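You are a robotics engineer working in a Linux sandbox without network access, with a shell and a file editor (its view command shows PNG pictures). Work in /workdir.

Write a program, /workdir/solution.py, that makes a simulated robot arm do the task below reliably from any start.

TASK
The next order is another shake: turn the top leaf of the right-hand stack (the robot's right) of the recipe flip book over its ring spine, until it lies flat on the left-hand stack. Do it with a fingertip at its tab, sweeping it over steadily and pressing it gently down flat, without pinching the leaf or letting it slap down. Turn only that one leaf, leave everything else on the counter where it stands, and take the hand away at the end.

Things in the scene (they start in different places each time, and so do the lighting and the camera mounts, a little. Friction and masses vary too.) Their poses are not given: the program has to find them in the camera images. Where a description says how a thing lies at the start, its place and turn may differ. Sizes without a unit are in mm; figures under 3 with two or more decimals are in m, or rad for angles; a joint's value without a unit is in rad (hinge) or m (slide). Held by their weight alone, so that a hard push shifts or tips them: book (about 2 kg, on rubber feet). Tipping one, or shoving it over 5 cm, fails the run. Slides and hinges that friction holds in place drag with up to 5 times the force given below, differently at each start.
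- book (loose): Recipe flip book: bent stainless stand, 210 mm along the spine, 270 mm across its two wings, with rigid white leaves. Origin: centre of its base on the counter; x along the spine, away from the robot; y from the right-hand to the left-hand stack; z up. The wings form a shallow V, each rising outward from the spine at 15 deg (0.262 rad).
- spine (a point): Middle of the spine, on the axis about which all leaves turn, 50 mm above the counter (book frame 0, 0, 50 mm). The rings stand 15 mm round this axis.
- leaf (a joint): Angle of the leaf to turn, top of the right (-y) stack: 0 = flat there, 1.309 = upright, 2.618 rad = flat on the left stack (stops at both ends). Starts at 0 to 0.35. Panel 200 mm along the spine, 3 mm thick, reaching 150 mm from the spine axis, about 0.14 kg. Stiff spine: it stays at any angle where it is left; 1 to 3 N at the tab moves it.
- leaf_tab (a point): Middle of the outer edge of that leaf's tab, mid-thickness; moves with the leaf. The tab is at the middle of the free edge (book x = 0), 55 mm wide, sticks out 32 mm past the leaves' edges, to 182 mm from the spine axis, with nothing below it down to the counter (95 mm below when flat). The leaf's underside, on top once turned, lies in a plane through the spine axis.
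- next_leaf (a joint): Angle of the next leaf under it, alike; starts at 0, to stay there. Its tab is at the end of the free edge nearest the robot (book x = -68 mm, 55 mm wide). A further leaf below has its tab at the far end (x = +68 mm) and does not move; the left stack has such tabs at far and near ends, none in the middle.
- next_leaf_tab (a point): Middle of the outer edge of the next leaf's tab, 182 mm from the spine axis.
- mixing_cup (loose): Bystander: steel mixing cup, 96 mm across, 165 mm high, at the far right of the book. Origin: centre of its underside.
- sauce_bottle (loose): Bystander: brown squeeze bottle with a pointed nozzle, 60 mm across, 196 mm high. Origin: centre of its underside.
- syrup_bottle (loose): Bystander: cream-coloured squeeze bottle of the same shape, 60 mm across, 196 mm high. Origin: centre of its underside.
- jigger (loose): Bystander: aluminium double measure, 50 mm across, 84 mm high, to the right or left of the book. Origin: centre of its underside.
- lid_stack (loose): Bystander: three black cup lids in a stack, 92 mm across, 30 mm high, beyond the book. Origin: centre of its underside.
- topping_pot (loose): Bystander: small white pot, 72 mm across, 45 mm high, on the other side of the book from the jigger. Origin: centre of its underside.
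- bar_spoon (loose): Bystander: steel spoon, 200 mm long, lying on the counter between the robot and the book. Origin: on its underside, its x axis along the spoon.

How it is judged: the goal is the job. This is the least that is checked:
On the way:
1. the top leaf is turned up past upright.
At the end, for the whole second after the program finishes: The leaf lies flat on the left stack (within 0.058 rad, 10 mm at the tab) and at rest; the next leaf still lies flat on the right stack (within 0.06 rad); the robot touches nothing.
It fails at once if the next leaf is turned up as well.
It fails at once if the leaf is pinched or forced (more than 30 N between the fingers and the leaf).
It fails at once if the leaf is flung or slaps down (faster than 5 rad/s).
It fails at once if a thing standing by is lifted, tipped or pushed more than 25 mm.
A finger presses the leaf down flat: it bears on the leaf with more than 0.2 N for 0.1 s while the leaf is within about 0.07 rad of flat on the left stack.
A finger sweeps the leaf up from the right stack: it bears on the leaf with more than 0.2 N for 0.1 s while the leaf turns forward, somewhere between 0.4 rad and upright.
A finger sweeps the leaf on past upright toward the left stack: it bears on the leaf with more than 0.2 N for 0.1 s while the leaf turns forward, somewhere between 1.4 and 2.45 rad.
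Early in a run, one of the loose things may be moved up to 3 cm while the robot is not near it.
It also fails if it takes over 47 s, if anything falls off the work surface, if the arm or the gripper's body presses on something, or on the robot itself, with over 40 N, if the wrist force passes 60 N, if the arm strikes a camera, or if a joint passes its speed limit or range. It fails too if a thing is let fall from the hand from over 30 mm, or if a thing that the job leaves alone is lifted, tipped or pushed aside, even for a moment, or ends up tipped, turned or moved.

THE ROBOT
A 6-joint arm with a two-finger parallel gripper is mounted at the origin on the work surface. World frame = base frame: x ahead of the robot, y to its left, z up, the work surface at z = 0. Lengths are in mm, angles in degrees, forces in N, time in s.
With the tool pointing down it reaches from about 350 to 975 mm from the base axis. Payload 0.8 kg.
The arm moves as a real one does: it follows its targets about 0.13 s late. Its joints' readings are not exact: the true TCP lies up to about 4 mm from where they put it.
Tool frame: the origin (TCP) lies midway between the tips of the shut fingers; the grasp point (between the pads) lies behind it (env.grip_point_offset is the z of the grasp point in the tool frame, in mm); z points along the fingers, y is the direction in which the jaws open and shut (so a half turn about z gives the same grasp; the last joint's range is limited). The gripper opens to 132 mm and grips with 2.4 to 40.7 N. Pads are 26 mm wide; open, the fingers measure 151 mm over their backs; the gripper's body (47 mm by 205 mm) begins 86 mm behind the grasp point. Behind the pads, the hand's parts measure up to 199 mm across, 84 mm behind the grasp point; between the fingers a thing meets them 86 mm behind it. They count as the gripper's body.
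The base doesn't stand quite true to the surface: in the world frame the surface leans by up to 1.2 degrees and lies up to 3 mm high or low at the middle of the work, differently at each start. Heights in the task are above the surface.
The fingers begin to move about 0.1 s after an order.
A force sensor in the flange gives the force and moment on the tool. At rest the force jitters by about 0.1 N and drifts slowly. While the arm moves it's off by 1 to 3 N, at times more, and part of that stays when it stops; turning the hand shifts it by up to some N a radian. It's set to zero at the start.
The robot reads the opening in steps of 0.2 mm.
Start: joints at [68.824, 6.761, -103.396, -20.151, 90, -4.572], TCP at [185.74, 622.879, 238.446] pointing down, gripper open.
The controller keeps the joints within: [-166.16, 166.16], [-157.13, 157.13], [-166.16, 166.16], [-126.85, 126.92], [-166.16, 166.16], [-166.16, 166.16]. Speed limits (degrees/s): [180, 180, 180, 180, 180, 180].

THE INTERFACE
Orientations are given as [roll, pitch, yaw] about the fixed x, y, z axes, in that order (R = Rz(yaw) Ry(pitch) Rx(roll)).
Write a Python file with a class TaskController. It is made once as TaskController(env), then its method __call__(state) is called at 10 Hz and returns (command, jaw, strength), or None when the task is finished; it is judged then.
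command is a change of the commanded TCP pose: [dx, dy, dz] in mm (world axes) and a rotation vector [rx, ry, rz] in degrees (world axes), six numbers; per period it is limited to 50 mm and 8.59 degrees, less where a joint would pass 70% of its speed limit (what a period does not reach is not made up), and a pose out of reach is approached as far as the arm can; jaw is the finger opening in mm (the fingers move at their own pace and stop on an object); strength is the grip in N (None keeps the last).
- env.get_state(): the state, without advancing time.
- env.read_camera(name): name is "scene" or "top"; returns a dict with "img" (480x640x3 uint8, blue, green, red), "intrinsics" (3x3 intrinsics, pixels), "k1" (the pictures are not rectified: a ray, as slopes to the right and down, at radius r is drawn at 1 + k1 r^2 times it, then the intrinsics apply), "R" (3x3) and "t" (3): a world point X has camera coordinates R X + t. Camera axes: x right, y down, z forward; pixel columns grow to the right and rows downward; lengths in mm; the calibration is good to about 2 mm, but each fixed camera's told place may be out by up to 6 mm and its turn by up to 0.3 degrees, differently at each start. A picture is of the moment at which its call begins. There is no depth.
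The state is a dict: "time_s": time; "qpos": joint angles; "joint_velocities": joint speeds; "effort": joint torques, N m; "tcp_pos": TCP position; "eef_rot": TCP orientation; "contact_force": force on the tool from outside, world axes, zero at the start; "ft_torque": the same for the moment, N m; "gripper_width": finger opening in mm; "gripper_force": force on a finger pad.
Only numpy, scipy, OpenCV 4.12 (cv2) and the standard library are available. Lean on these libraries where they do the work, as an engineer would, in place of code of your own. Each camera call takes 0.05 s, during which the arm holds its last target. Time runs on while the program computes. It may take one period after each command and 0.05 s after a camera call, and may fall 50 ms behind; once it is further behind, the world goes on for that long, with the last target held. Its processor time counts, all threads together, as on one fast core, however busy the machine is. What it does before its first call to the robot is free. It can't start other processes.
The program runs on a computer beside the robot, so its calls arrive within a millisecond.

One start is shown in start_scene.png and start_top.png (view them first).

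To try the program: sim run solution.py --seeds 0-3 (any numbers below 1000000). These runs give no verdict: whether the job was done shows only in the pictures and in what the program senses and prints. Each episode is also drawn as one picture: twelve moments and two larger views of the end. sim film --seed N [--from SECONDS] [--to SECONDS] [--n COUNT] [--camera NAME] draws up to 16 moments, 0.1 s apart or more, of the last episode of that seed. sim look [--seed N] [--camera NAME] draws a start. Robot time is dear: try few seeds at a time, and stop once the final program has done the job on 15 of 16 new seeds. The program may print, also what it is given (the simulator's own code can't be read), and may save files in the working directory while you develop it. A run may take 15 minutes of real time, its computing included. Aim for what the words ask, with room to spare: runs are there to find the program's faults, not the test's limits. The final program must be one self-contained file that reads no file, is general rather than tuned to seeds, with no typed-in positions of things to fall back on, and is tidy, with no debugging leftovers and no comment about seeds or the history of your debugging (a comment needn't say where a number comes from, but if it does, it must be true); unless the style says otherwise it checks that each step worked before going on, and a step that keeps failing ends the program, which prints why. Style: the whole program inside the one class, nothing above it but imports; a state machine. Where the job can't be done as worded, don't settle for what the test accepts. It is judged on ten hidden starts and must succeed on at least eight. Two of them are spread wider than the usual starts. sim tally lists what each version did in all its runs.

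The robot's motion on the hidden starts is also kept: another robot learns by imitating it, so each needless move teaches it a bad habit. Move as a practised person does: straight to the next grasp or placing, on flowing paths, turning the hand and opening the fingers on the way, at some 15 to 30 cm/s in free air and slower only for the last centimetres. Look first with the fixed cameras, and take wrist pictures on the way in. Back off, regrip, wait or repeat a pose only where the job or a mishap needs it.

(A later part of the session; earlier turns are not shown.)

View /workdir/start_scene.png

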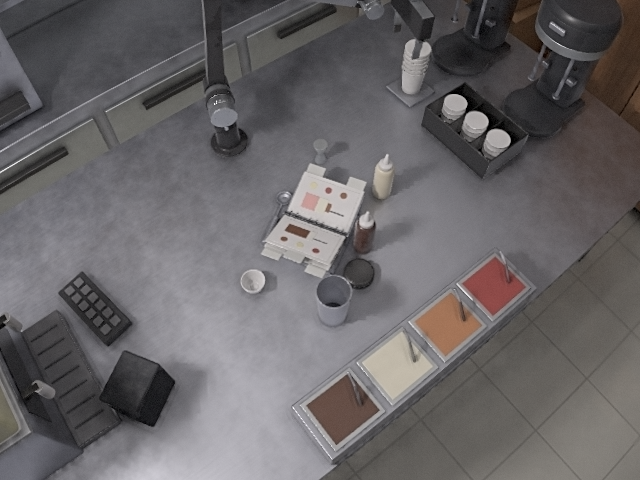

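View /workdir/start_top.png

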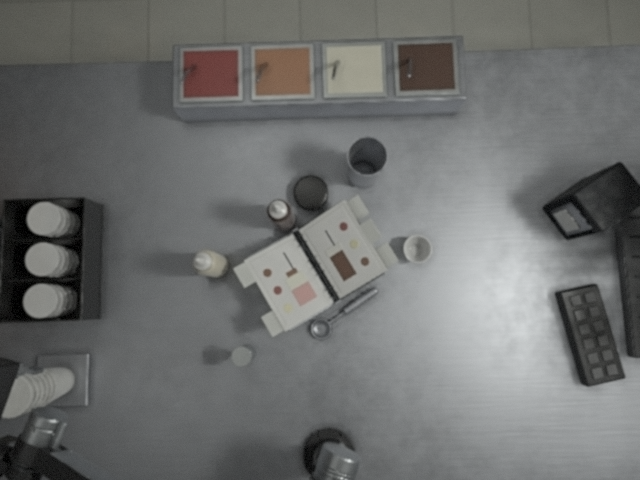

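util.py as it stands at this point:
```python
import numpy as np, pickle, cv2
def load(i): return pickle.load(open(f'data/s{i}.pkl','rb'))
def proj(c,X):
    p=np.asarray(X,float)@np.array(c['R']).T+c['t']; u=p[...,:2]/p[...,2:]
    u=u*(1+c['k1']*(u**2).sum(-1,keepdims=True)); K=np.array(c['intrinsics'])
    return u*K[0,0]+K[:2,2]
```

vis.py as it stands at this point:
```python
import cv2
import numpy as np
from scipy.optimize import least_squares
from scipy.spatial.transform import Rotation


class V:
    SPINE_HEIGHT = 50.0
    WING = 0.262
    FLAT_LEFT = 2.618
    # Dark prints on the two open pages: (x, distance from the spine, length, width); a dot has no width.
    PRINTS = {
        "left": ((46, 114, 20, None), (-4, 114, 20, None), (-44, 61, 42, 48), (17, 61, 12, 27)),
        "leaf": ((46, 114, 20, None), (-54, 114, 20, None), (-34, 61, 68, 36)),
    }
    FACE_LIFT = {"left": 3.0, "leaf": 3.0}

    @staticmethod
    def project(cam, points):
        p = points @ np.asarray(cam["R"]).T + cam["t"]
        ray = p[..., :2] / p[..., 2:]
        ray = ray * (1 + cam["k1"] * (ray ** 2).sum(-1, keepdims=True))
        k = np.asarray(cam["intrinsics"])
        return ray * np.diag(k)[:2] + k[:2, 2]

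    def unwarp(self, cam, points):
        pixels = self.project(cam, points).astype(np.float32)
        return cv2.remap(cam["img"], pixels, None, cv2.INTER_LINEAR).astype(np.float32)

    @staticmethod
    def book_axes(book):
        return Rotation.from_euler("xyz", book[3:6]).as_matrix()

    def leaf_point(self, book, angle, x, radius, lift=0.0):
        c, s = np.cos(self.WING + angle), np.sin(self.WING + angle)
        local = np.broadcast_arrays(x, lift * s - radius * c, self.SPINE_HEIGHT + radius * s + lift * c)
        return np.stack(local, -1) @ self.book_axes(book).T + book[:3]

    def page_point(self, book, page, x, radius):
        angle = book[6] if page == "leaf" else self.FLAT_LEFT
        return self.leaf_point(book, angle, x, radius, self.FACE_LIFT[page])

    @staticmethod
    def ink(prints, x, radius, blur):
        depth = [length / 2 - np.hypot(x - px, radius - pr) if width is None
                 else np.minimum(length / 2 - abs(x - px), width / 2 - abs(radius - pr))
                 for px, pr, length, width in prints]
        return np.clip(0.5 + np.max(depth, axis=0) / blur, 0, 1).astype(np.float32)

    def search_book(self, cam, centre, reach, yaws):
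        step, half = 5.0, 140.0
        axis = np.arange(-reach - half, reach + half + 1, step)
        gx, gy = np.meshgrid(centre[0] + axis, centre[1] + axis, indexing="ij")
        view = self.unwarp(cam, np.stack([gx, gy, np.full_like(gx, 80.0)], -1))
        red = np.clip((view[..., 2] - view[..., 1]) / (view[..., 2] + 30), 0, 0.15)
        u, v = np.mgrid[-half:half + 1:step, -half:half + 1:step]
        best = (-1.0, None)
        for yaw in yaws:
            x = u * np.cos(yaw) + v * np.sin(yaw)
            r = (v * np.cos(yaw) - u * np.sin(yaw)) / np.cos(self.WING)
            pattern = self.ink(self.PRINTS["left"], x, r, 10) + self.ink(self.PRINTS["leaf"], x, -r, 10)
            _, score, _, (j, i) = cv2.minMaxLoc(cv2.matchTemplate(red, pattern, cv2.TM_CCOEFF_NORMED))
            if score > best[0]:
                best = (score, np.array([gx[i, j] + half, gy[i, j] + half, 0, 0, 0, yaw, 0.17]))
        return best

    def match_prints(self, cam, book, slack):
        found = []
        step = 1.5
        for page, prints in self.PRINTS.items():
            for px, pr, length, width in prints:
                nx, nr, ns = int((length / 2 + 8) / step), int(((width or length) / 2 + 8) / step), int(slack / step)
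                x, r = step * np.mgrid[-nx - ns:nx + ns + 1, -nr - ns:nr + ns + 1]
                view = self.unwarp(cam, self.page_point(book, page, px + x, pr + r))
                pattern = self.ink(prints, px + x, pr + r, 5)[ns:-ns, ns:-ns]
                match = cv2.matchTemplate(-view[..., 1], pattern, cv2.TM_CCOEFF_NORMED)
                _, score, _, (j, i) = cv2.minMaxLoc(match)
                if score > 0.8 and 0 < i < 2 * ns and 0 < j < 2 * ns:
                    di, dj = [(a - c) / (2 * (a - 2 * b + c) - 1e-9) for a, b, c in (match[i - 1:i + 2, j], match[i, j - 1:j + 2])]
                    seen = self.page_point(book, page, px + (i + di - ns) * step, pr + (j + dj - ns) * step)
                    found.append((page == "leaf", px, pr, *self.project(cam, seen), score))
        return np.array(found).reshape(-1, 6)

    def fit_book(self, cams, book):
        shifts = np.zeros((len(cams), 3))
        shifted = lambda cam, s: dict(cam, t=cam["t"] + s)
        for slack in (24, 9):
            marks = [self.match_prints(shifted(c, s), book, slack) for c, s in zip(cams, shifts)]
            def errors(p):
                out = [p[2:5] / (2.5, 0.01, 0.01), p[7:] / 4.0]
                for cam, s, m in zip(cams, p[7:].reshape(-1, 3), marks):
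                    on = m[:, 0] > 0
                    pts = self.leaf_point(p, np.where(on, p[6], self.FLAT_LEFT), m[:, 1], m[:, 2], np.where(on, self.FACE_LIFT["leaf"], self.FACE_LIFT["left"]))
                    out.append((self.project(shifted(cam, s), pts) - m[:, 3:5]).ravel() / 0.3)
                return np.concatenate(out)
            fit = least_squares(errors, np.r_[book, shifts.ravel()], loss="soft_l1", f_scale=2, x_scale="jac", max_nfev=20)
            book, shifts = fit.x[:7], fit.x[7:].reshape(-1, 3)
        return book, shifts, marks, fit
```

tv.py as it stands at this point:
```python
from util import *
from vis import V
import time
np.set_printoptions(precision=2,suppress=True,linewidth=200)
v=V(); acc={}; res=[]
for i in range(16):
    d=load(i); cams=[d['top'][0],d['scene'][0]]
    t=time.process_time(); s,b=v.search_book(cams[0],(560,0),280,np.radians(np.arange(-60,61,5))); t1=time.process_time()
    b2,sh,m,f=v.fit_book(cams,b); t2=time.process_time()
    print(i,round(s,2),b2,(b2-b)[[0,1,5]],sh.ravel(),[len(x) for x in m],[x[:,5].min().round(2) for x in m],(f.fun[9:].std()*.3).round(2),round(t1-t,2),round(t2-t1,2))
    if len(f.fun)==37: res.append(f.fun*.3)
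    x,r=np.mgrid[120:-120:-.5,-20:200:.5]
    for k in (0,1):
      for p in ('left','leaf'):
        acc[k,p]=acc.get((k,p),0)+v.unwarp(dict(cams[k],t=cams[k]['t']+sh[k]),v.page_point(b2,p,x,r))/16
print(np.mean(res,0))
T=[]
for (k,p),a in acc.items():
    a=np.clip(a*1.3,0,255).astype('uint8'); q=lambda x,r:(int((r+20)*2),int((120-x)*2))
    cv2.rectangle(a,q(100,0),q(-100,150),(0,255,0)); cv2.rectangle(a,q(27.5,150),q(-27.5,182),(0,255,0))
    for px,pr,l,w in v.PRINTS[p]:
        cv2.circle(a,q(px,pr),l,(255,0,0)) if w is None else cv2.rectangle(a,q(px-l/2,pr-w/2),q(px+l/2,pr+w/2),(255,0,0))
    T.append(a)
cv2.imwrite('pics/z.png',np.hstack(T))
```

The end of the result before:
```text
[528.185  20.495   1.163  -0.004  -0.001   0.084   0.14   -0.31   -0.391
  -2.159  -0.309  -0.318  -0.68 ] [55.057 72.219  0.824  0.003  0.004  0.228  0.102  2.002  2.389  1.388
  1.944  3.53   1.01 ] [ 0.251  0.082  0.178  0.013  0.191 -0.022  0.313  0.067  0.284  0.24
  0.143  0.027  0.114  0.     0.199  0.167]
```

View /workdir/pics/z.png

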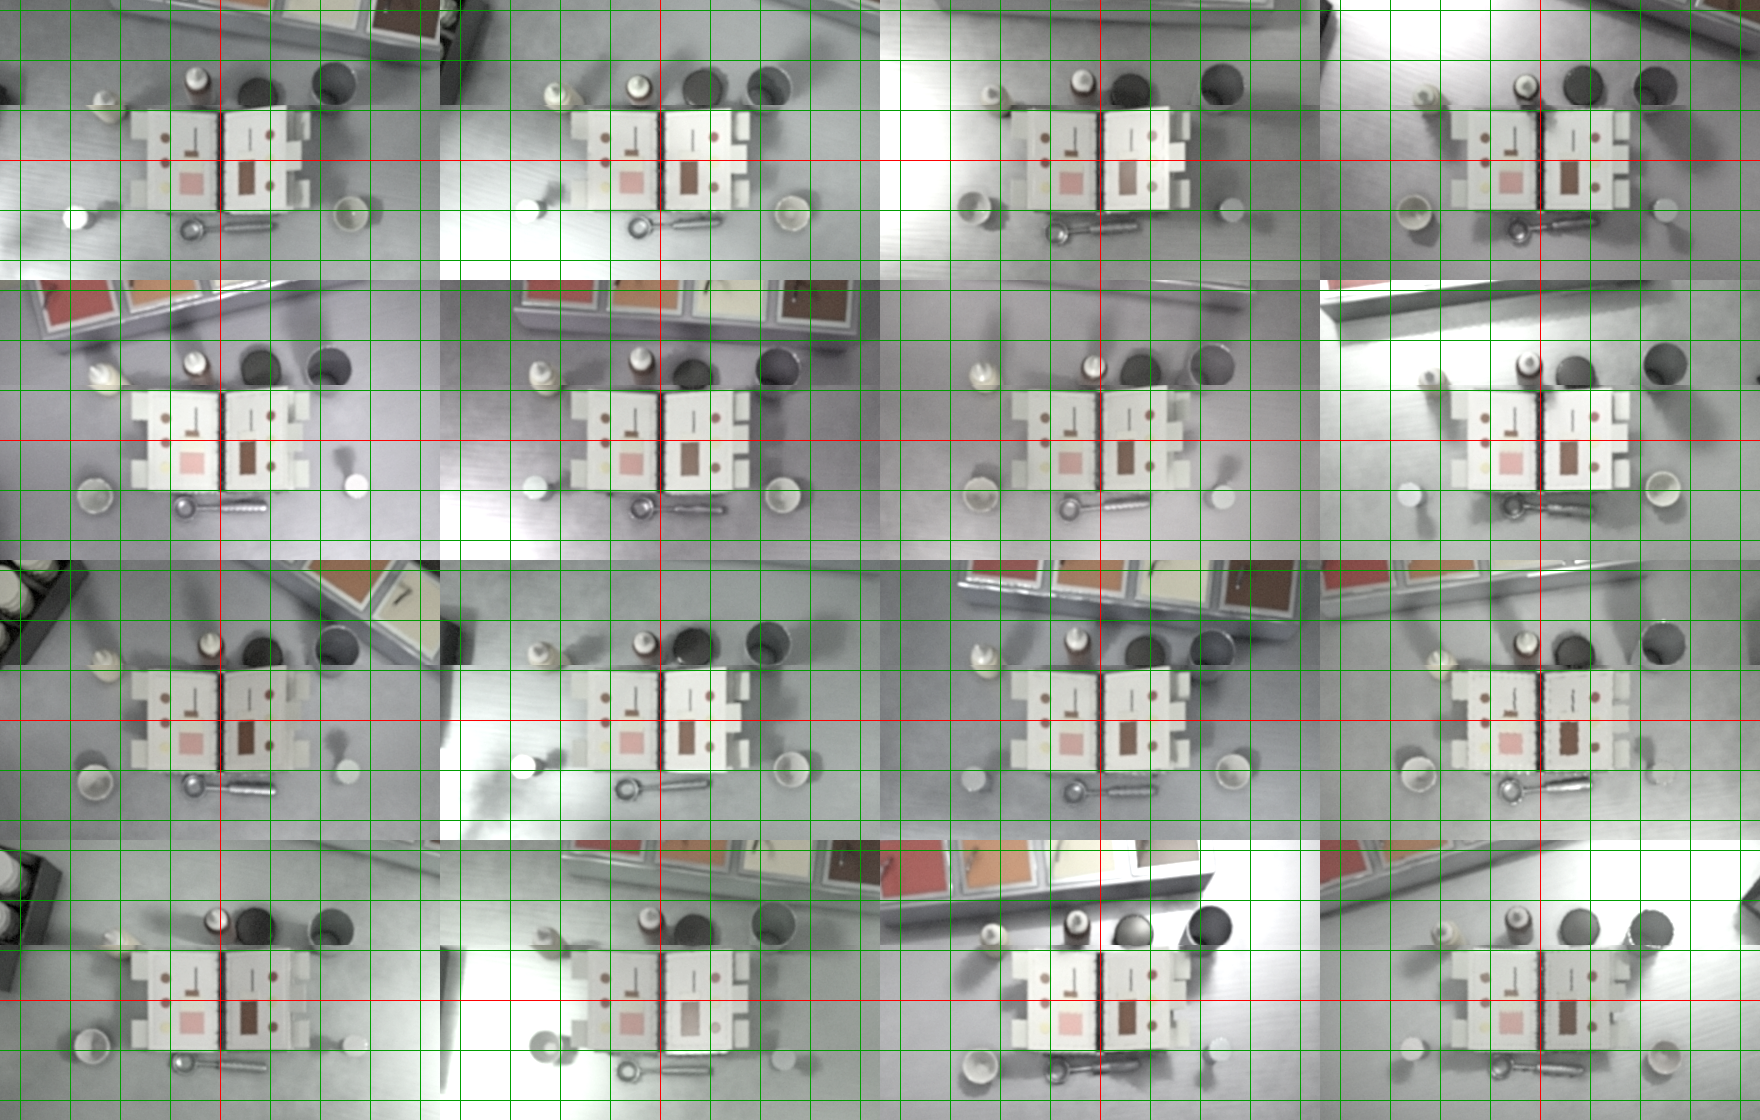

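```bash
cd /workdir; cat > solution.py <<'E'
import cv2
import numpy as np
from scipy.interpolate import BSpline, interp1d
from scipy.optimize import least_squares
from scipy.spatial.transform import Rotation


class TaskController:
    PERIOD = 0.1
    SPINE_HEIGHT = 50.0
    WING = 0.262
    FLAT_LEFT = 2.618
    LEAF_THICKNESS = 3.0
    TAB_EDGE = 182.0
    LEFT_PRINTS = ((46, 115, 20, None), (-4, 115, 20, None), (-44, 62, 42, 48), (17, 62, 12, 27))
    LEAF_PRINTS = ((46, 115, 20, None), (-54, 115, 20, None), (-34, 62, 68, 36))
    FINGER = 9.5
    TOUCH_RADIUS = 166.0
    LEAN_START, LEAN_END = np.radians(48), np.radians(85)
    ACCELERATION = 600.0

    def __init__(self, env):
        self.env = env
        self.step = self.look
        self.path = []

    def __call__(self, state):
        pose = self.step(state)
        if pose is None:
            return None
        turn = self.attitude(pose) * self.attitude(self.pose).inv()
        command = np.r_[pose[:3] - self.pose[:3], turn.as_rotvec(degrees=True)]
        self.pose = pose
        return command, 0.0, 20.0

    def look(self, state):
        cams = [self.env.read_camera(n) for n in ("top", "scene")]
        _, guess = self.search_book(cams[0], (560, 0), 280, np.radians(np.arange(-60, 61, 5)))
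        self.book, self.shifts, _, _ = self.fit_book(cams, guess)
        rpy = np.radians(state["eef_rot"]); rpy[0] %= 2 * np.pi
        self.pose = np.r_[state["tcp_pos"], rpy]
        a = self.book[6]
        under = self.touch_pose(a - 0.09)
        beside = self.touch_pose(a - 0.09, out=45)
        above = beside.copy(); above[2] = 260
        above[:3] -= self.book_axes(self.book)[:, 1] * 25
        up = self.pose + 0.1 * (above - self.pose); up[2] = 280
        mid = self.pose + 0.6 * (above - self.pose); mid[2] = 280
        arc = np.array([self.touch_pose(q) for q in np.linspace(a - 0.09, self.FLAT_LEFT - 0.1, 150)])
        self.plan([(self.curve([self.pose, up, mid, above, beside, under]), 280), (arc[1:12], 50), (arc[12:], 160)], 20)
        self.step = self.sweep
        return self.step(state)

    def sweep(self, state):
        if self.path:
            return self.path.pop(0)
        self.angle = self.FLAT_LEFT - 0.1
        self.base = state["contact_force"][2]
        self.step = self.press
        return self.step(state)

    def press(self, state):
        if state["contact_force"][2] - self.base > 5 or self.angle > self.FLAT_LEFT + 0.08:
            self.plan([(np.linspace(self.pose, self.pose + [0, 0, 110, 0, 0, 0], 50), 200)], 0)
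            self.path = [self.pose] * 3 + self.path + [self.path[-1]] * 5
            self.step = self.withdraw
            return self.step(state)
        self.angle += 0.01
        return self.touch_pose(self.angle)

    def withdraw(self, state):
        return self.path.pop(0) if self.path else None

    @staticmethod
    def attitude(pose):
        return Rotation.from_euler("xyz", pose[3:])

    def touch_pose(self, angle, out=0.0):
        u = np.clip((angle - 0.6) / (self.FLAT_LEFT - 0.6), 0, 1)
        lean = self.LEAN_START + (self.LEAN_END - self.LEAN_START) * u * u * (3 - 2 * u)
        a = lean - self.WING - angle
        radius = self.TOUCH_RADIUS + self.FINGER * np.sin(a) + out
        lift = -(self.TAB_EDGE - self.TOUCH_RADIUS) * np.tan(max(a, 0)) - self.FINGER * np.cos(a)
        return np.r_[self.leaf_point(self.book, angle, 0.0, radius, lift), 1.5 * np.pi - lean, 0, self.book[5]]

    @staticmethod
    def curve(poses):
        degree = min(3, len(poses) - 1)
        knots = np.r_[np.zeros(degree), np.linspace(0, 1, len(poses) - degree + 1), np.ones(degree)]
        return BSpline(knots, np.array(poses), degree)(np.linspace(0, 1, 200))

    def plan(self, legs, end_speed):
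        poses = np.vstack([p for p, _ in legs])
        speed = np.concatenate([np.broadcast_to(v, len(p)) for p, v in legs]).astype(float)
        d = np.diff(poses[:, :3], axis=0)
        ds = np.linalg.norm(d, axis=1) + 1e-9
        bend = np.linalg.norm(np.diff(d / ds[:, None], axis=0), axis=1) / ds[1:]
        speed[1:-1] = np.minimum(speed[1:-1], np.sqrt(self.ACCELERATION / (bend + 1e-9)))
        speed[0], speed[-1] = 0, end_speed
        for i in range(len(ds)):
            speed[i + 1] = min(speed[i + 1], np.sqrt(speed[i] ** 2 + 2 * self.ACCELERATION * ds[i]))
        for i in reversed(range(len(ds))):
            speed[i] = min(speed[i], np.sqrt(speed[i + 1] ** 2 + 2 * self.ACCELERATION * ds[i]))
        t = np.r_[0, np.cumsum(2 * ds / (speed[1:] + speed[:-1]))]
        self.path = list(interp1d(t, poses, axis=0)(np.linspace(0, t[-1], int(np.ceil(t[-1] / self.PERIOD)) + 1)[1:]))

E
python3 - <<'E'
s=open('vis.py').read()
body=s[s.index('    @staticmethod\n    def project'):]
open('solution.py','a').write('    PRINTS={"left":LEFT_PRINTS,"leaf":LEAF_PRINTS}\n    FACE_LIFT={"left":3.0,"leaf":3.0}\n'+body)
from util import *
from scipy.optimize import least_squares
d=load(4); cv2.imwrite('pics/z.png',np.hstack([cv2.resize(d['top'][0]['img'][320:480,:160],None,fx=5,fy=5),cv2.resize(d['scene'][0]['img'][:160,340:500],None,fx=5,fy=5)]))
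E
cat > wrap.txt <<'E'

import pickle, glob
_Base = TaskController
class TaskController(_Base):
    def __call__(self, state):
        if not hasattr(self,'_log'): self._log=[]
        out = _Base.__call__(self, state)
        self._log.append((dict(state), np.array(self.pose), getattr(self.step,'__name__','')))
        if out is None:
            d={n:[self.env.read_camera(n)] for n in ("scene","top")}
            d.update(log=self._log, book=self.book, shifts=self.shifts)
            name='data/r_%d.pkl'%(abs(d['top'][0]['t'][0]*1e5)%1e6)
            pickle.dump(d,open(name,'wb')); print(name, np.round(self.book,2).tolist())
        return out
E
cat > show.py <<'E'
import sys,pickle,numpy as np
from scipy.spatial.transform import Rotation as R
np.set_printoptions(precision=1,suppress=True,linewidth=220,floatmode='fixed')
d=pickle.load(open(sys.argv[1],'rb')); b=d['book']; A=R.from_euler('xyz',b[3:6]).as_matrix()
def pol(p):
    v=(p-b[:3])@A-[0,0,50]; return '%6.1f r%6.1f a%6.3f'%(v[0],np.hypot(v[1],v[2]),np.arctan2(v[2],-v[1])-.262)
for s,p,n in d['log']:
    print('%.2f %-8s'%(s['time_s'],n),pol(p[:3]),'|',pol(s['tcp_pos']),'F',s['contact_force']@A,'q',s['qpos'].round().astype(int),'rot',(R.from_euler('xyz',s['eef_rot'],degrees=True)*R.from_euler('xyz',p[3:]).inv()).as_rotvec(degrees=True),round(s['gripper_width']))
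E
cat solution.py wrap.txt > dev.py; sim run dev.py --seeds 0; python3 show.py data/r_431621.pkl
```

View /workdir/pics/z.png

```text
seed 0: ran (11.3 s)
  peaks (forces smoothed over 0.04 s; joint_speed as a share of its limit): {'wrist_N': 14.9, 'joint_speed': 0.23}
  printed:
    data/r_431621.pkl [549.35, 57.44, 1.52, 0.01, -0.0, 0.18, 0.27]
seed 0 drawn, picture: /workdir/pics/film_17_0.png
1 run
0.00 sweep    -260.8 r 642.6 a 2.591 | -261.8 r 645.1 a 2.595 F [0.0 0.0 0.0] q [  69    7 -103  -19   90   -5] rot [-0.0 -0.1  0.2] 132
0.20 sweep    -258.5 r 636.6 a 2.583 | -261.8 r 645.3 a 2.594 F [-0.6  0.3 -0.6] q [  69    7 -103  -19   90   -5] rot [-0.1 -0.5  0.8] 132
0.30 sweep    -254.4 r 625.6 a 2.569 | -261.5 r 646.1 a 2.589 F [-0.7  0.1 -0.3] q [  69    6 -103  -19   90   -5] rot [ 0.0 -1.2  1.8] 120
0.40 sweep    -248.5 r 609.5 a 2.550 | -259.4 r 646.9 a 2.575 F [-1.7  1.4  0.9] q [  68    6 -104  -19   91   -5] rot [ 0.6 -1.9  2.8] 100
0.50 sweep    -240.9 r 588.5 a 2.526 | -251.3 r 634.9 a 2.560 F [0.1 0.5 0.6] q [  67    4 -104  -19   91   -5] rot [ 0.2 -3.2  3.6] 79
0.60 sweep    -232.8 r 565.9 a 2.502 | -247.4 r 618.4 a 2.546 F [-1.2  0.6 -0.3] q [  65    2 -106  -18   92   -5] rot [-0.1 -3.0  4.1] 59
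0.70 sweep    -224.6 r 543.1 a 2.477 | -238.2 r 598.8 a 2.522 F [-0.8  0.5  0.2] q [  63    0 -108  -17   93   -6] rot [-0.3 -3.5  4.3] 38
0.80 sweep    -216.3 r 520.2 a 2.451 | -228.2 r 575.6 a 2.497 F [-0.1  0.4 -0.5] q [  60   -3 -109  -16   94   -6] rot [-0.7 -4.0  4.4] 18
0.90 sweep    -208.1 r 497.3 a 2.425 | -220.0 r 552.8 a 2.472 F [-0.1 -0.5 -0.1] q [  58   -5 -111  -16   95   -7] rot [-0.8 -4.0  4.3] 3
1.00 sweep    -199.9 r 474.5 a 2.396 | -211.6 r 529.8 a 2.446 F [ 1.0  0.1 -0.7] q [  55   -8 -113  -15   96   -8] rot [-1.0 -4.0  4.3] 0
1.10 sweep    -191.6 r 451.9 a 2.366 | -203.5 r 506.8 a 2.419 F [ 1.2 -0.2 -0.3] q [  51  -10 -115  -14   97  -10] rot [-1.2 -4.0  4.3] 0
1.20 sweep    -183.3 r 429.6 a 2.333 | -195.3 r 484.0 a 2.390 F [ 2.5  0.5 -0.4] q [  48  -12 -116  -12   99  -11] rot [-1.3 -4.0  4.3] 0
1.30 sweep    -175.1 r 407.6 a 2.297 | -187.1 r 461.3 a 2.359 F [ 0.2 -0.4 -0.1] q [  44  -14 -117  -11  100  -13] rot [-1.5 -3.9  4.3] 0
1.40 sweep    -166.8 r 385.9 a 2.258 | -179.0 r 438.8 a 2.327 F [ 1.9  1.0 -0.4] q [  41  -16 -118  -10  101  -14] rot [-1.7 -3.9  4.3] 0
1.50 sweep    -158.6 r 364.9 a 2.215 | -170.9 r 416.7 a 2.291 F [2.3 0.4 0.1] q [  37  -17 -119   -9  102  -16] rot [-1.9 -3.8  4.3] 0
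1.60 sweep    -150.3 r 344.4 a 2.167 | -162.8 r 395.1 a 2.252 F [2.3 0.2 0.3] q [  33  -19 -120   -7  103  -18] rot [-2.0 -3.8  4.3] 0
1.70 sweep    -142.0 r 324.7 a 2.113 | -154.8 r 373.9 a 2.209 F [ 2.1 -1.1  0.1] q [  29  -20 -120   -6  104  -20] rot [-2.2 -3.7  4.3] 0
1.80 sweep    -133.8 r 305.9 a 2.053 | -146.7 r 353.4 a 2.162 F [ 1.7 -0.8 -0.1] q [  25  -20 -121   -4  105  -23] rot [-2.4 -3.6  4.3] 0
1.90 sweep    -125.5 r 288.3 a 1.986 | -138.7 r 333.7 a 2.110 F [ 3.0 -1.9  0.4] q [  21  -21 -121   -3  106  -25] rot [-2.6 -3.5  4.3] 0
2.00 sweep    -117.2 r 272.1 a 1.910 | -131.8 r 313.5 a 2.054 F [ 2.8 -1.7  0.5] q [  17  -21 -121   -2  107  -27] rot [-2.8 -3.3  4.3] 0
2.10 sweep    -109.0 r 257.5 a 1.826 | -126.1 r 294.4 a 1.993 F [ 2.5 -1.6  1.3] q [  13  -20 -121    0  108  -29] rot [-2.9 -3.0  4.3] 0
2.20 sweep    -100.7 r 244.9 a 1.733 | -119.5 r 276.7 a 1.923 F [ 1.3 -1.9  0.1] q [   9  -20 -120    1  109  -32] rot [-3.1 -2.7  4.3] 0
2.30 sweep     -92.5 r 234.4 a 1.631 | -111.3 r 262.4 a 1.842 F [ 3.1 -0.9  1.1] q [   5  -19 -119    2  110  -34] rot [-3.2 -2.6  4.3] 0
2.40 sweep     -84.2 r 226.4 a 1.520 | -103.3 r 249.5 a 1.752 F [ 3.2 -2.3 -0.5] q [   1  -18 -118    3  110  -36] rot [-3.3 -2.5  4.3] 0
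2.50 sweep     -75.9 r 220.9 a 1.404 |  -95.3 r 238.8 a 1.653 F [ 2.7 -2.5  0.0] q [  -2  -16 -117    4  111  -38] rot [-3.4 -2.3  4.3] 0
2.60 sweep     -67.6 r 218.2 a 1.283 |  -87.1 r 230.4 a 1.547 F [ 2.7 -3.6  0.2] q [  -5  -14 -116    5  112  -40] rot [-3.5 -2.2  4.3] 0
2.70 sweep     -59.3 r 218.1 a 1.161 |  -78.9 r 224.5 a 1.434 F [ 3.5 -2.0 -0.7] q [  -9  -12 -114    6  112  -41] rot [-3.6 -2.1  4.3] 0
2.80 sweep     -51.0 r 220.4 a 1.040 |  -70.7 r 221.2 a 1.317 F [ 4.5 -3.5 -0.9] q [ -12  -10 -112    7  113  -43] rot [-3.7 -1.9  4.3] 0
2.90 sweep     -42.7 r 224.8 a 0.922 |  -62.5 r 220.4 a 1.197 F [ 4.1 -4.3  0.9] q [ -15   -8 -111    8  114  -44] rot [-3.7 -1.8  4.4] 0
3.00 sweep     -34.4 r 230.6 a 0.808 |  -54.2 r 222.1 a 1.079 F [ 2.7 -5.4  1.0] q [ -17   -5 -109    9  114  -45] rot [-3.8 -1.7  4.4] 0
3.10 sweep     -26.1 r 236.8 a 0.697 |  -45.9 r 225.7 a 0.962 F [ 4.9 -2.8  1.2] q [ -20   -3 -107    9  115  -46] rot [-3.8 -1.5  4.3] 0
3.20 sweep     -18.3 r 241.8 a 0.590 |  -37.5 r 230.9 a 0.848 F [ 3.1 -4.6  0.6] q [ -22    0 -105   10  116  -47] rot [-3.8 -1.4  4.2] 0
3.30 sweep     -12.2 r 243.1 a 0.497 |  -29.2 r 236.7 a 0.738 F [ 4.0 -5.0  0.3] q [ -24    3 -103   10  117  -47] rot [-3.6 -1.2  3.7] 0
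3.40 sweep      -7.5 r 240.6 a 0.411 |  -22.1 r 241.3 a 0.633 F [ 3.3 -5.1  1.5] q [ -26    6 -101   10  117  -48] rot [-3.1 -0.9  3.0] 0
3.50 sweep      -4.1 r 234.1 a 0.331 |  -16.7 r 244.3 a 0.531 F [ 5.2 -4.5 -0.0] q [ -28    8 -100    9  118  -48] rot [-2.6 -0.7  2.0] 0
3.60 sweep      -1.9 r 223.8 a 0.254 |  -13.6 r 246.0 a 0.432 F [ 3.0 -6.0 -0.3] q [ -29   11 -100    8  119  -48] rot [-2.3 -0.6  0.9] 0
3.70 sweep      -0.6 r 210.1 a 0.186 |   -8.2 r 241.2 a 0.360 F [ 4.0 -5.2  0.4] q [ -30   13 -100    6  119  -48] rot [-1.9 -0.6  0.5] 0
3.80 sweep      -0.1 r 194.0 a 0.132 |   -1.6 r 237.0 a 0.298 F [ 5.0 -6.2  2.2] q [ -30   14 -100    3  120  -48] rot [-1.9 -1.3 -0.1] 0
3.90 sweep      -0.0 r 180.4 a 0.104 |   -2.4 r 224.6 a 0.224 F [ 4.1 -6.4 -0.7] q [ -30   15 -102    1  120  -47] rot [-1.7 -0.9 -0.6] 0
4.00 sweep       0.0 r 172.1 a 0.095 |   -1.6 r 209.9 a 0.171 F [ 3.5 -4.6  0.1] q [ -29   16 -104   -2  121  -47] rot [-1.5 -0.8 -0.8] 0
4.10 sweep       0.0 r 170.2 a 0.110 |   -1.2 r 196.3 a 0.139 F [ 4.1 -6.1  0.3] q [ -29   16 -105   -4  121  -46] rot [-1.4 -0.8 -0.9] 0
4.20 sweep      -0.0 r 169.9 a 0.139 |    0.8 r 184.4 a 0.131 F [ 4.5 -6.0  1.2] q [ -28   16 -106   -5  122  -45] rot [-1.1 -0.9 -0.9] 0
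4.30 sweep      -0.0 r 169.6 a 0.168 |    2.8 r 174.1 a 0.140 F [ 4.3 -5.7  0.6] q [ -27   16 -107   -5  122  -45] rot [-0.8 -0.8 -0.5] 0
4.40 sweep      -0.0 r 169.3 a 0.197 |    4.9 r 167.5 a 0.155 F [ 4.4 -4.4  0.6] q [ -27   16 -107   -5  123  -45] rot [-0.3 -0.7 -0.4] 0
4.50 sweep      -0.0 r 169.1 a 0.227 |    3.0 r 168.4 a 0.168 F [ 4.4 -5.4  0.3] q [ -27   15 -107   -5  123  -45] rot [-0.3 -0.5 -0.6] 0
4.60 sweep      -0.0 r 168.8 a 0.256 |    3.1 r 169.4 a 0.199 F [ 4.5 -5.2  0.5] q [ -27   15 -107   -5  123  -44] rot [-0.3 -0.6 -0.7] 0
4.70 sweep       0.0 r 168.5 a 0.287 |    2.7 r 169.4 a 0.227 F [ 5.1 -6.3 -1.1] q [ -26   14 -107   -4  123  -44] rot [-0.4 -0.6 -0.7] 0
4.80 sweep       0.0 r 168.0 a 0.339 |    2.5 r 169.2 a 0.259 F [ 5.2 -6.1 -2.2] q [ -26   14 -107   -4  123  -44] rot [-0.3 -0.6 -0.7] 0
4.90 sweep       0.0 r 167.2 a 0.426 |    2.5 r 168.7 a 0.295 F [ 5.7 -6.5 -1.8] q [ -26   13 -107   -4  123  -44] rot [-0.3 -0.6 -0.7] 0
5.00 sweep       0.0 r 166.2 a 0.521 |    2.1 r 168.4 a 0.346 F [ 5.8 -6.6 -2.1] q [ -26   12 -107   -3  123  -43] rot [-0.3 -0.5 -0.8] 0
5.10 sweep      -0.0 r 165.4 a 0.617 |    1.2 r 168.7 a 0.416 F [ 3.7 -6.4 -2.9] q [ -25   11 -107   -2  123  -43] rot [-0.3 -0.5 -0.8] 0
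5.20 sweep      -0.0 r 164.5 a 0.714 |    1.3 r 167.7 a 0.510 F [ 3.6 -7.5 -2.3] q [ -24   10 -108   -2  123  -42] rot [ 0.1 -0.5 -0.5] 0
5.30 sweep       0.0 r 163.8 a 0.811 |    1.3 r 166.9 a 0.604 F [ 4.0 -7.5 -1.8] q [ -23    8 -108   -1  124  -41] rot [ 0.8 -0.3 -0.4] 0
5.40 sweep       0.0 r 163.1 a 0.908 |    1.3 r 166.1 a 0.704 F [ 2.2 -6.8 -1.7] q [ -22    7 -109   -2  124  -39] rot [ 1.8 -0.1 -0.5] 0
5.50 sweep      -0.0 r 162.5 a 1.006 |    1.3 r 165.4 a 0.802 F [ 1.3 -8.1 -0.2] q [ -21    5 -110   -2  124  -37] rot [ 2.6  0.1 -0.4] 0
5.60 sweep       0.0 r 162.0 a 1.104 |    1.3 r 164.7 a 0.901 F [ 2.0 -7.2  0.2] q [ -19    4 -111   -4  123  -35] rot [ 3.3  0.2 -0.4] 0
5.70 sweep      -0.0 r 161.5 a 1.202 |    1.3 r 164.1 a 0.999 F [ 2.6 -7.6 -0.2] q [ -18    2 -112   -5  122  -33] rot [ 3.9  0.3 -0.4] 0
5.80 sweep       0.0 r 161.0 a 1.301 |    1.2 r 163.5 a 1.097 F [ 3.3 -7.5 -0.9] q [ -16    1 -113   -7  121  -30] rot [ 4.4  0.4 -0.4] 0
5.90 sweep       0.0 r 160.6 a 1.400 |    1.5 r 163.4 a 1.197 F [ 2.8 -8.7  0.1] q [ -14   -1 -114  -10  120  -27] rot [ 4.9  0.5 -0.4] 0
6.00 sweep      -0.0 r 160.2 a 1.499 |    2.1 r 163.9 a 1.295 F [ 4.9 -6.9 -0.1] q [ -11   -2 -115  -12  118  -24] rot [ 5.2  0.4 -0.3] 0
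6.10 sweep       0.0 r 159.8 a 1.599 |    2.3 r 164.1 a 1.393 F [ 4.2 -6.7  0.2] q [  -9   -3 -117  -15  117  -21] rot [ 5.5  0.4 -0.3] 0
6.20 sweep      -0.0 r 159.5 a 1.699 |    2.5 r 164.4 a 1.491 F [ 3.8 -7.4  0.2] q [  -7   -3 -118  -17  115  -18] rot [ 5.6  0.3 -0.3] 0
6.30 sweep       0.0 r 159.1 a 1.799 |    2.6 r 164.6 a 1.589 F [ 2.5 -8.1  0.1] q [  -4   -4 -119  -20  112  -15] rot [ 5.6  0.3 -0.3] 0
6.40 sweep       0.0 r 158.8 a 1.899 |    2.8 r 164.8 a 1.687 F [ 3.5 -7.3 -0.5] q [  -2   -4 -120  -22  110  -12] rot [ 5.6  0.2 -0.2] 0
6.50 sweep      -0.0 r 158.4 a 1.999 |    2.7 r 166.1 a 1.781 F [ 2.8 -7.3 -0.4] q [   1   -4 -120  -24  108   -9] rot [ 5.4  0.0 -0.2] 0
6.60 sweep      -0.0 r 158.1 a 2.100 |    3.5 r 168.7 a 1.870 F [ 3.4 -7.7  0.6] q [   3   -4 -121  -27  105   -7] rot [ 5.2 -0.4 -0.1] 0
6.70 sweep       0.0 r 157.7 a 2.201 |    3.5 r 168.9 a 1.964 F [ 5.6 -7.3  1.4] q [   6   -3 -122  -29  103   -4] rot [ 4.7 -0.5 -0.1] 0
6.80 sweep      -0.0 r 157.4 a 2.302 |    3.6 r 168.8 a 2.059 F [ 3.5 -7.0  0.5] q [   8   -2 -122  -31  101   -2] rot [ 4.2 -0.6 -0.0] 0
6.90 sweep      -0.0 r 157.1 a 2.401 |    3.7 r 168.5 a 2.155 F [ 3.2 -7.0  2.8] q [  10   -1 -123  -33   99    0] rot [ 3.6 -0.7 -0.0] 0
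7.00 sweep       0.0 r 156.9 a 2.470 |    3.7 r 168.1 a 2.250 F [ 3.9 -6.5  1.2] q [  11    0 -123  -35   98    1] rot [ 2.7 -0.9  0.0] 0
7.10 sweep      -0.0 r 156.9 a 2.502 |    3.7 r 168.1 a 2.342 F [ 4.5 -5.8  1.4] q [  13    2 -124  -37   97    3] rot [ 1.9 -1.0  0.0] 0
7.20 press       0.0 r 156.8 a 2.512 |    3.7 r 167.6 a 2.414 F [ 4.1 -5.4  0.9] q [  13    3 -124  -39   96    3] rot [ 1.2 -1.1  0.0] 0
7.30 press       0.0 r 156.8 a 2.523 |    3.7 r 167.2 a 2.462 F [ 4.2 -5.7  0.9] q [  14    4 -124  -40   96    4] rot [ 1.0 -1.1  0.1] 0
7.40 press      -0.0 r 156.8 a 2.533 |    3.8 r 167.1 a 2.489 F [ 4.7 -5.5  1.9] q [  14    4 -125  -40   95    4] rot [ 0.5 -1.1  0.3] 0
7.50 press       0.0 r 156.8 a 2.544 |    3.7 r 167.0 a 2.506 F [ 5.3 -5.4  1.7] q [  15    4 -125  -41   95    4] rot [ 0.2 -1.1  0.2] 0
7.60 press       0.0 r 156.7 a 2.555 |    3.2 r 166.5 a 2.523 F [ 5.0 -5.1  1.1] q [  15    5 -125  -41   95    5] rot [ 0.3 -0.9 -0.3] 0
7.70 press       0.0 r 156.7 a 2.565 |    2.8 r 166.1 a 2.537 F [ 5.0 -5.0  1.1] q [  15    5 -125  -41   95    5] rot [ 0.3 -0.9 -0.1] 0
7.80 press      -0.0 r 156.7 a 2.576 |    2.8 r 165.9 a 2.548 F [ 5.0 -4.4  1.6] q [  15    5 -125  -41   95    5] rot [ 0.5 -0.8 -0.0] 0
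7.90 press       0.0 r 156.7 a 2.586 |    2.4 r 163.8 a 2.559 F [ 4.3 -4.2  1.6] q [  15    5 -125  -41   95    4] rot [ 0.3 -0.7 -0.1] 0
8.00 press      -0.0 r 156.7 a 2.597 |    2.6 r 162.2 a 2.567 F [ 3.6 -4.7  1.6] q [  14    5 -125  -42   95    4] rot [ 0.1 -0.8 -0.1] 0
8.10 press       0.0 r 156.7 a 2.607 |    2.9 r 161.2 a 2.575 F [ 3.2 -4.4  3.8] q [  14    6 -125  -42   95    4] rot [ 0.0 -0.8 -0.1] 0
8.20 withdraw    0.0 r 156.7 a 2.607 |    3.2 r 161.2 a 2.576 F [-2.9 -6.0  9.4] q [  14    6 -125  -42   95    4] rot [ 0.0 -0.9  0.5] 0
8.30 withdraw    0.0 r 156.7 a 2.607 |    3.8 r 161.2 a 2.577 F [-4.2 -6.5 11.7] q [  14    6 -125  -42   95    4] rot [ 0.1 -1.1  0.5] 0
8.40 withdraw    0.0 r 156.7 a 2.607 |    4.1 r 161.2 a 2.577 F [-5.1 -6.6 12.2] q [  14    6 -125  -42   95    4] rot [ 0.1 -1.1  0.5] 0
8.50 withdraw    0.0 r 157.5 a 2.589 |    4.1 r 161.2 a 2.577 F [-4.8 -6.4 12.3] q [  14    6 -125  -42   95    4] rot [ 0.1 -1.1  0.5] 0
8.60 withdraw    0.0 r 160.2 a 2.538 |    4.1 r 161.2 a 2.577 F [-5.0 -6.5 12.4] q [  14    6 -125  -42   95    4] rot [ 0.1 -1.1  0.5] 0
8.70 withdraw    0.0 r 165.7 a 2.456 |    3.9 r 161.3 a 2.576 F [ 0.9 -5.5  6.8] q [  14    6 -125  -42   95    4] rot [ 0.1 -1.0  0.4] 0
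8.80 withdraw    0.1 r 174.5 a 2.356 |   -1.5 r 157.7 a 2.572 F [ 4.9 -4.9 -0.6] q [  14    5 -125  -41   94    5] rot [-0.8 -0.2 -0.3] 0
8.90 withdraw    0.1 r 185.2 a 2.264 |   -5.1 r 159.3 a 2.522 F [ 3.5 -6.0 -1.7] q [  14    4 -125  -39   94    5] rot [-1.1  0.4 -0.3] 0
9.00 withdraw    0.1 r 197.0 a 2.185 |   -2.1 r 167.7 a 2.411 F [ 3.8 -5.9  0.8] q [  14    2 -124  -36   94    5] rot [-1.1 -0.1 -0.3] 0
9.10 withdraw    0.2 r 206.6 a 2.131 |   -2.0 r 177.1 a 2.317 F [ 3.5 -5.2 -0.5] q [  14    1 -123  -34   94    5] rot [-1.1 -0.1 -0.2] 0
9.20 withdraw    0.2 r 212.5 a 2.102 |   -1.3 r 187.7 a 2.231 F [ 4.2 -6.3 -0.5] q [  14   -1 -122  -31   94    5] rot [-1.2 -0.2 -0.2] 0
9.30 withdraw    0.2 r 214.7 a 2.092 |   -0.5 r 197.8 a 2.168 F [ 3.9 -5.7 -0.2] q [  14   -2 -120  -29   94    5] rot [-1.1 -0.3 -0.2] 0
9.40 withdraw    0.2 r 214.7 a 2.092 |   -0.4 r 205.5 a 2.132 F [ 3.2 -5.5  0.5] q [  14   -3 -120  -27   94    5] rot [-0.9 -0.3 -0.2] 0
9.50 withdraw    0.2 r 214.7 a 2.092 |    1.3 r 211.5 a 2.107 F [ 3.9 -5.3  0.0] q [  14   -3 -119  -27   94    5] rot [-0.7 -0.5 -0.2] 0
9.60 withdraw    0.2 r 214.7 a 2.092 |    2.1 r 214.4 a 2.098 F [ 4.2 -5.7  0.6] q [  14   -3 -119  -27   94    5] rot [-0.5 -0.7 -0.2] 0
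9.70 withdraw    0.2 r 214.7 a 2.092 |    2.3 r 215.4 a 2.095 F [ 4.0 -5.7 -0.1] q [  14   -3 -119  -26   94    5] rot [-0.4 -0.7 -0.2] 0
9.80 withdraw    0.2 r 214.7 a 2.092 |    3.0 r 216.5 a 2.092 F [ 4.1 -5.4 -0.1] q [  14   -3 -119  -26   94    5] rot [-0.3 -0.8 -0.2] 0
9.90 withdraw    0.2 r 214.7 a 2.092 |    3.3 r 217.2 a 2.090 F [ 3.8 -5.2  0.1] q [  14   -3 -119  -26   95    5] rot [-0.3 -0.9 -0.2] 0
```

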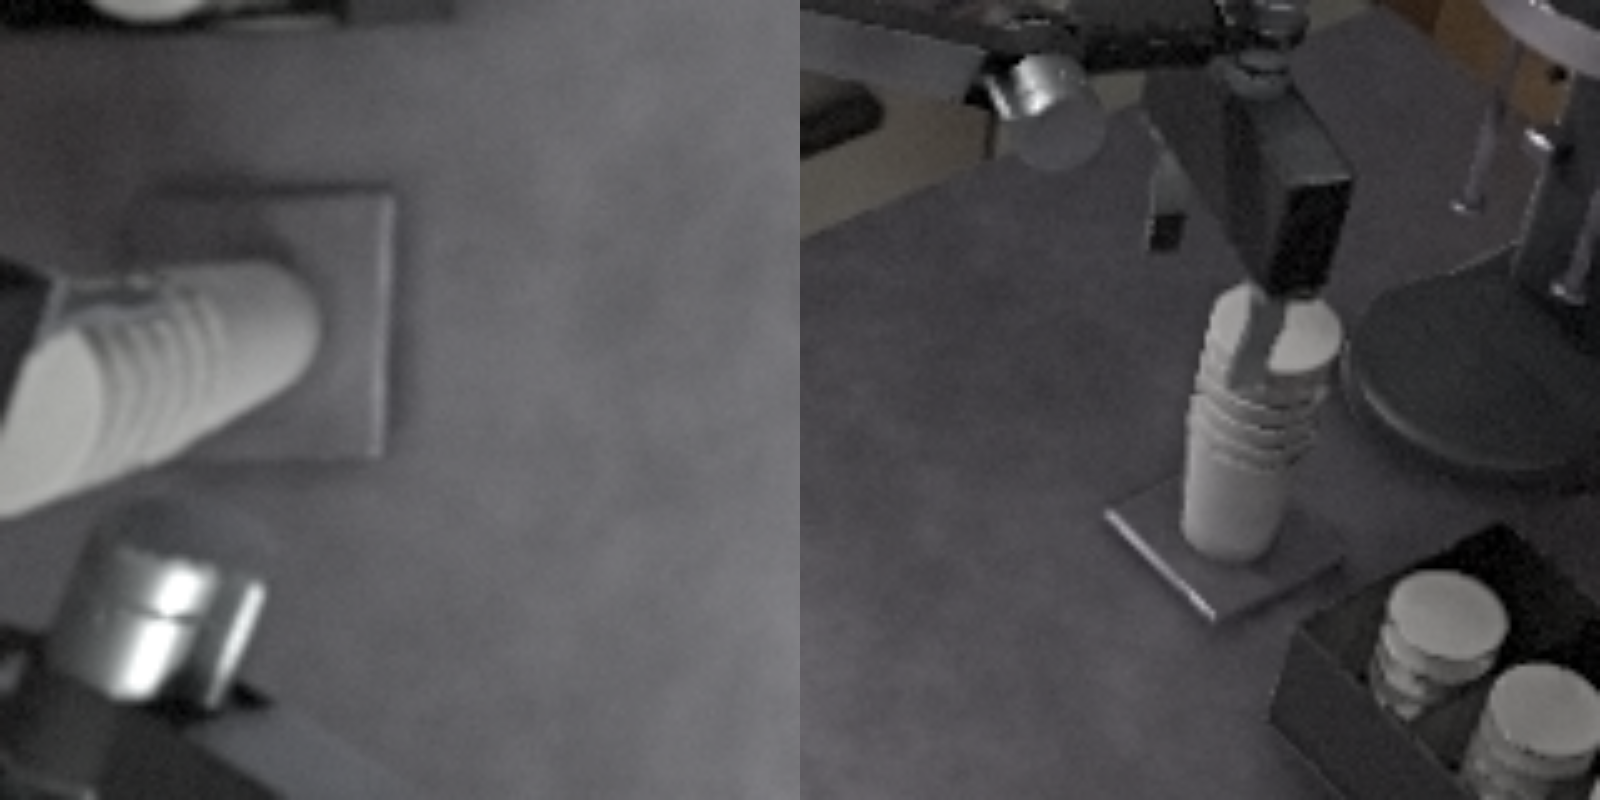

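View /workdir/pics/film_17_0.png

```bash
cd /workdir; sim film --seed 0 --from 4.0 --to 8.4 --n 12; cat > end.py <<'E'
from util import *
from vis import V
import sys
v=V(); T=[]
for f in sys.argv[1:]:
  d=pickle.load(open(f,'rb')); x,r=np.mgrid[120:-120:-.5,-20:200:.5]; row=[]
  for k,n in enumerate(('top','scene')):
    c=d[n][0]
    for a,l in ((2.618,0),(0,0)):
        row.append(np.clip(1.3*v.unwarp(dict(c,t=c['t']+d['shifts'][k]),v.leaf_point(d['book'],a,x,r,l)),0,255))
  T.append(np.hstack(row))
cv2.imwrite('pics/z.png',np.vstack(T))
E
python3 end.py data/r_431621.pkl
```

View /workdir/pics/z.png

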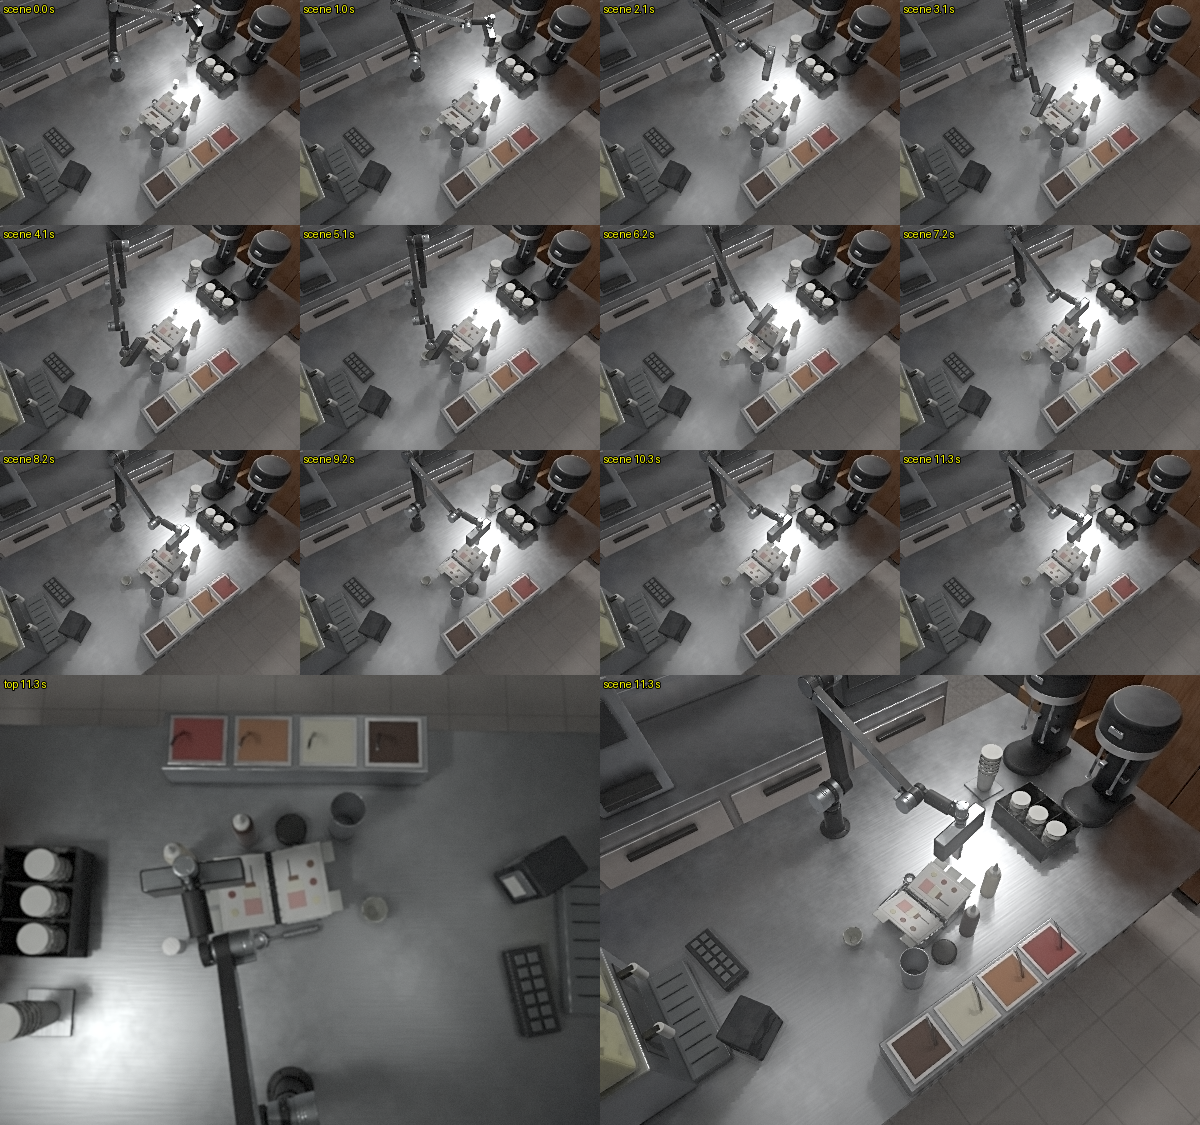

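```text
picture: /workdir/pics/part_0_0.png
[ WARN:0@0.383] global loadsave.cpp:1063 imwrite_ Unsupported depth image for selected encoder is fallbacked to CV_8U.
```

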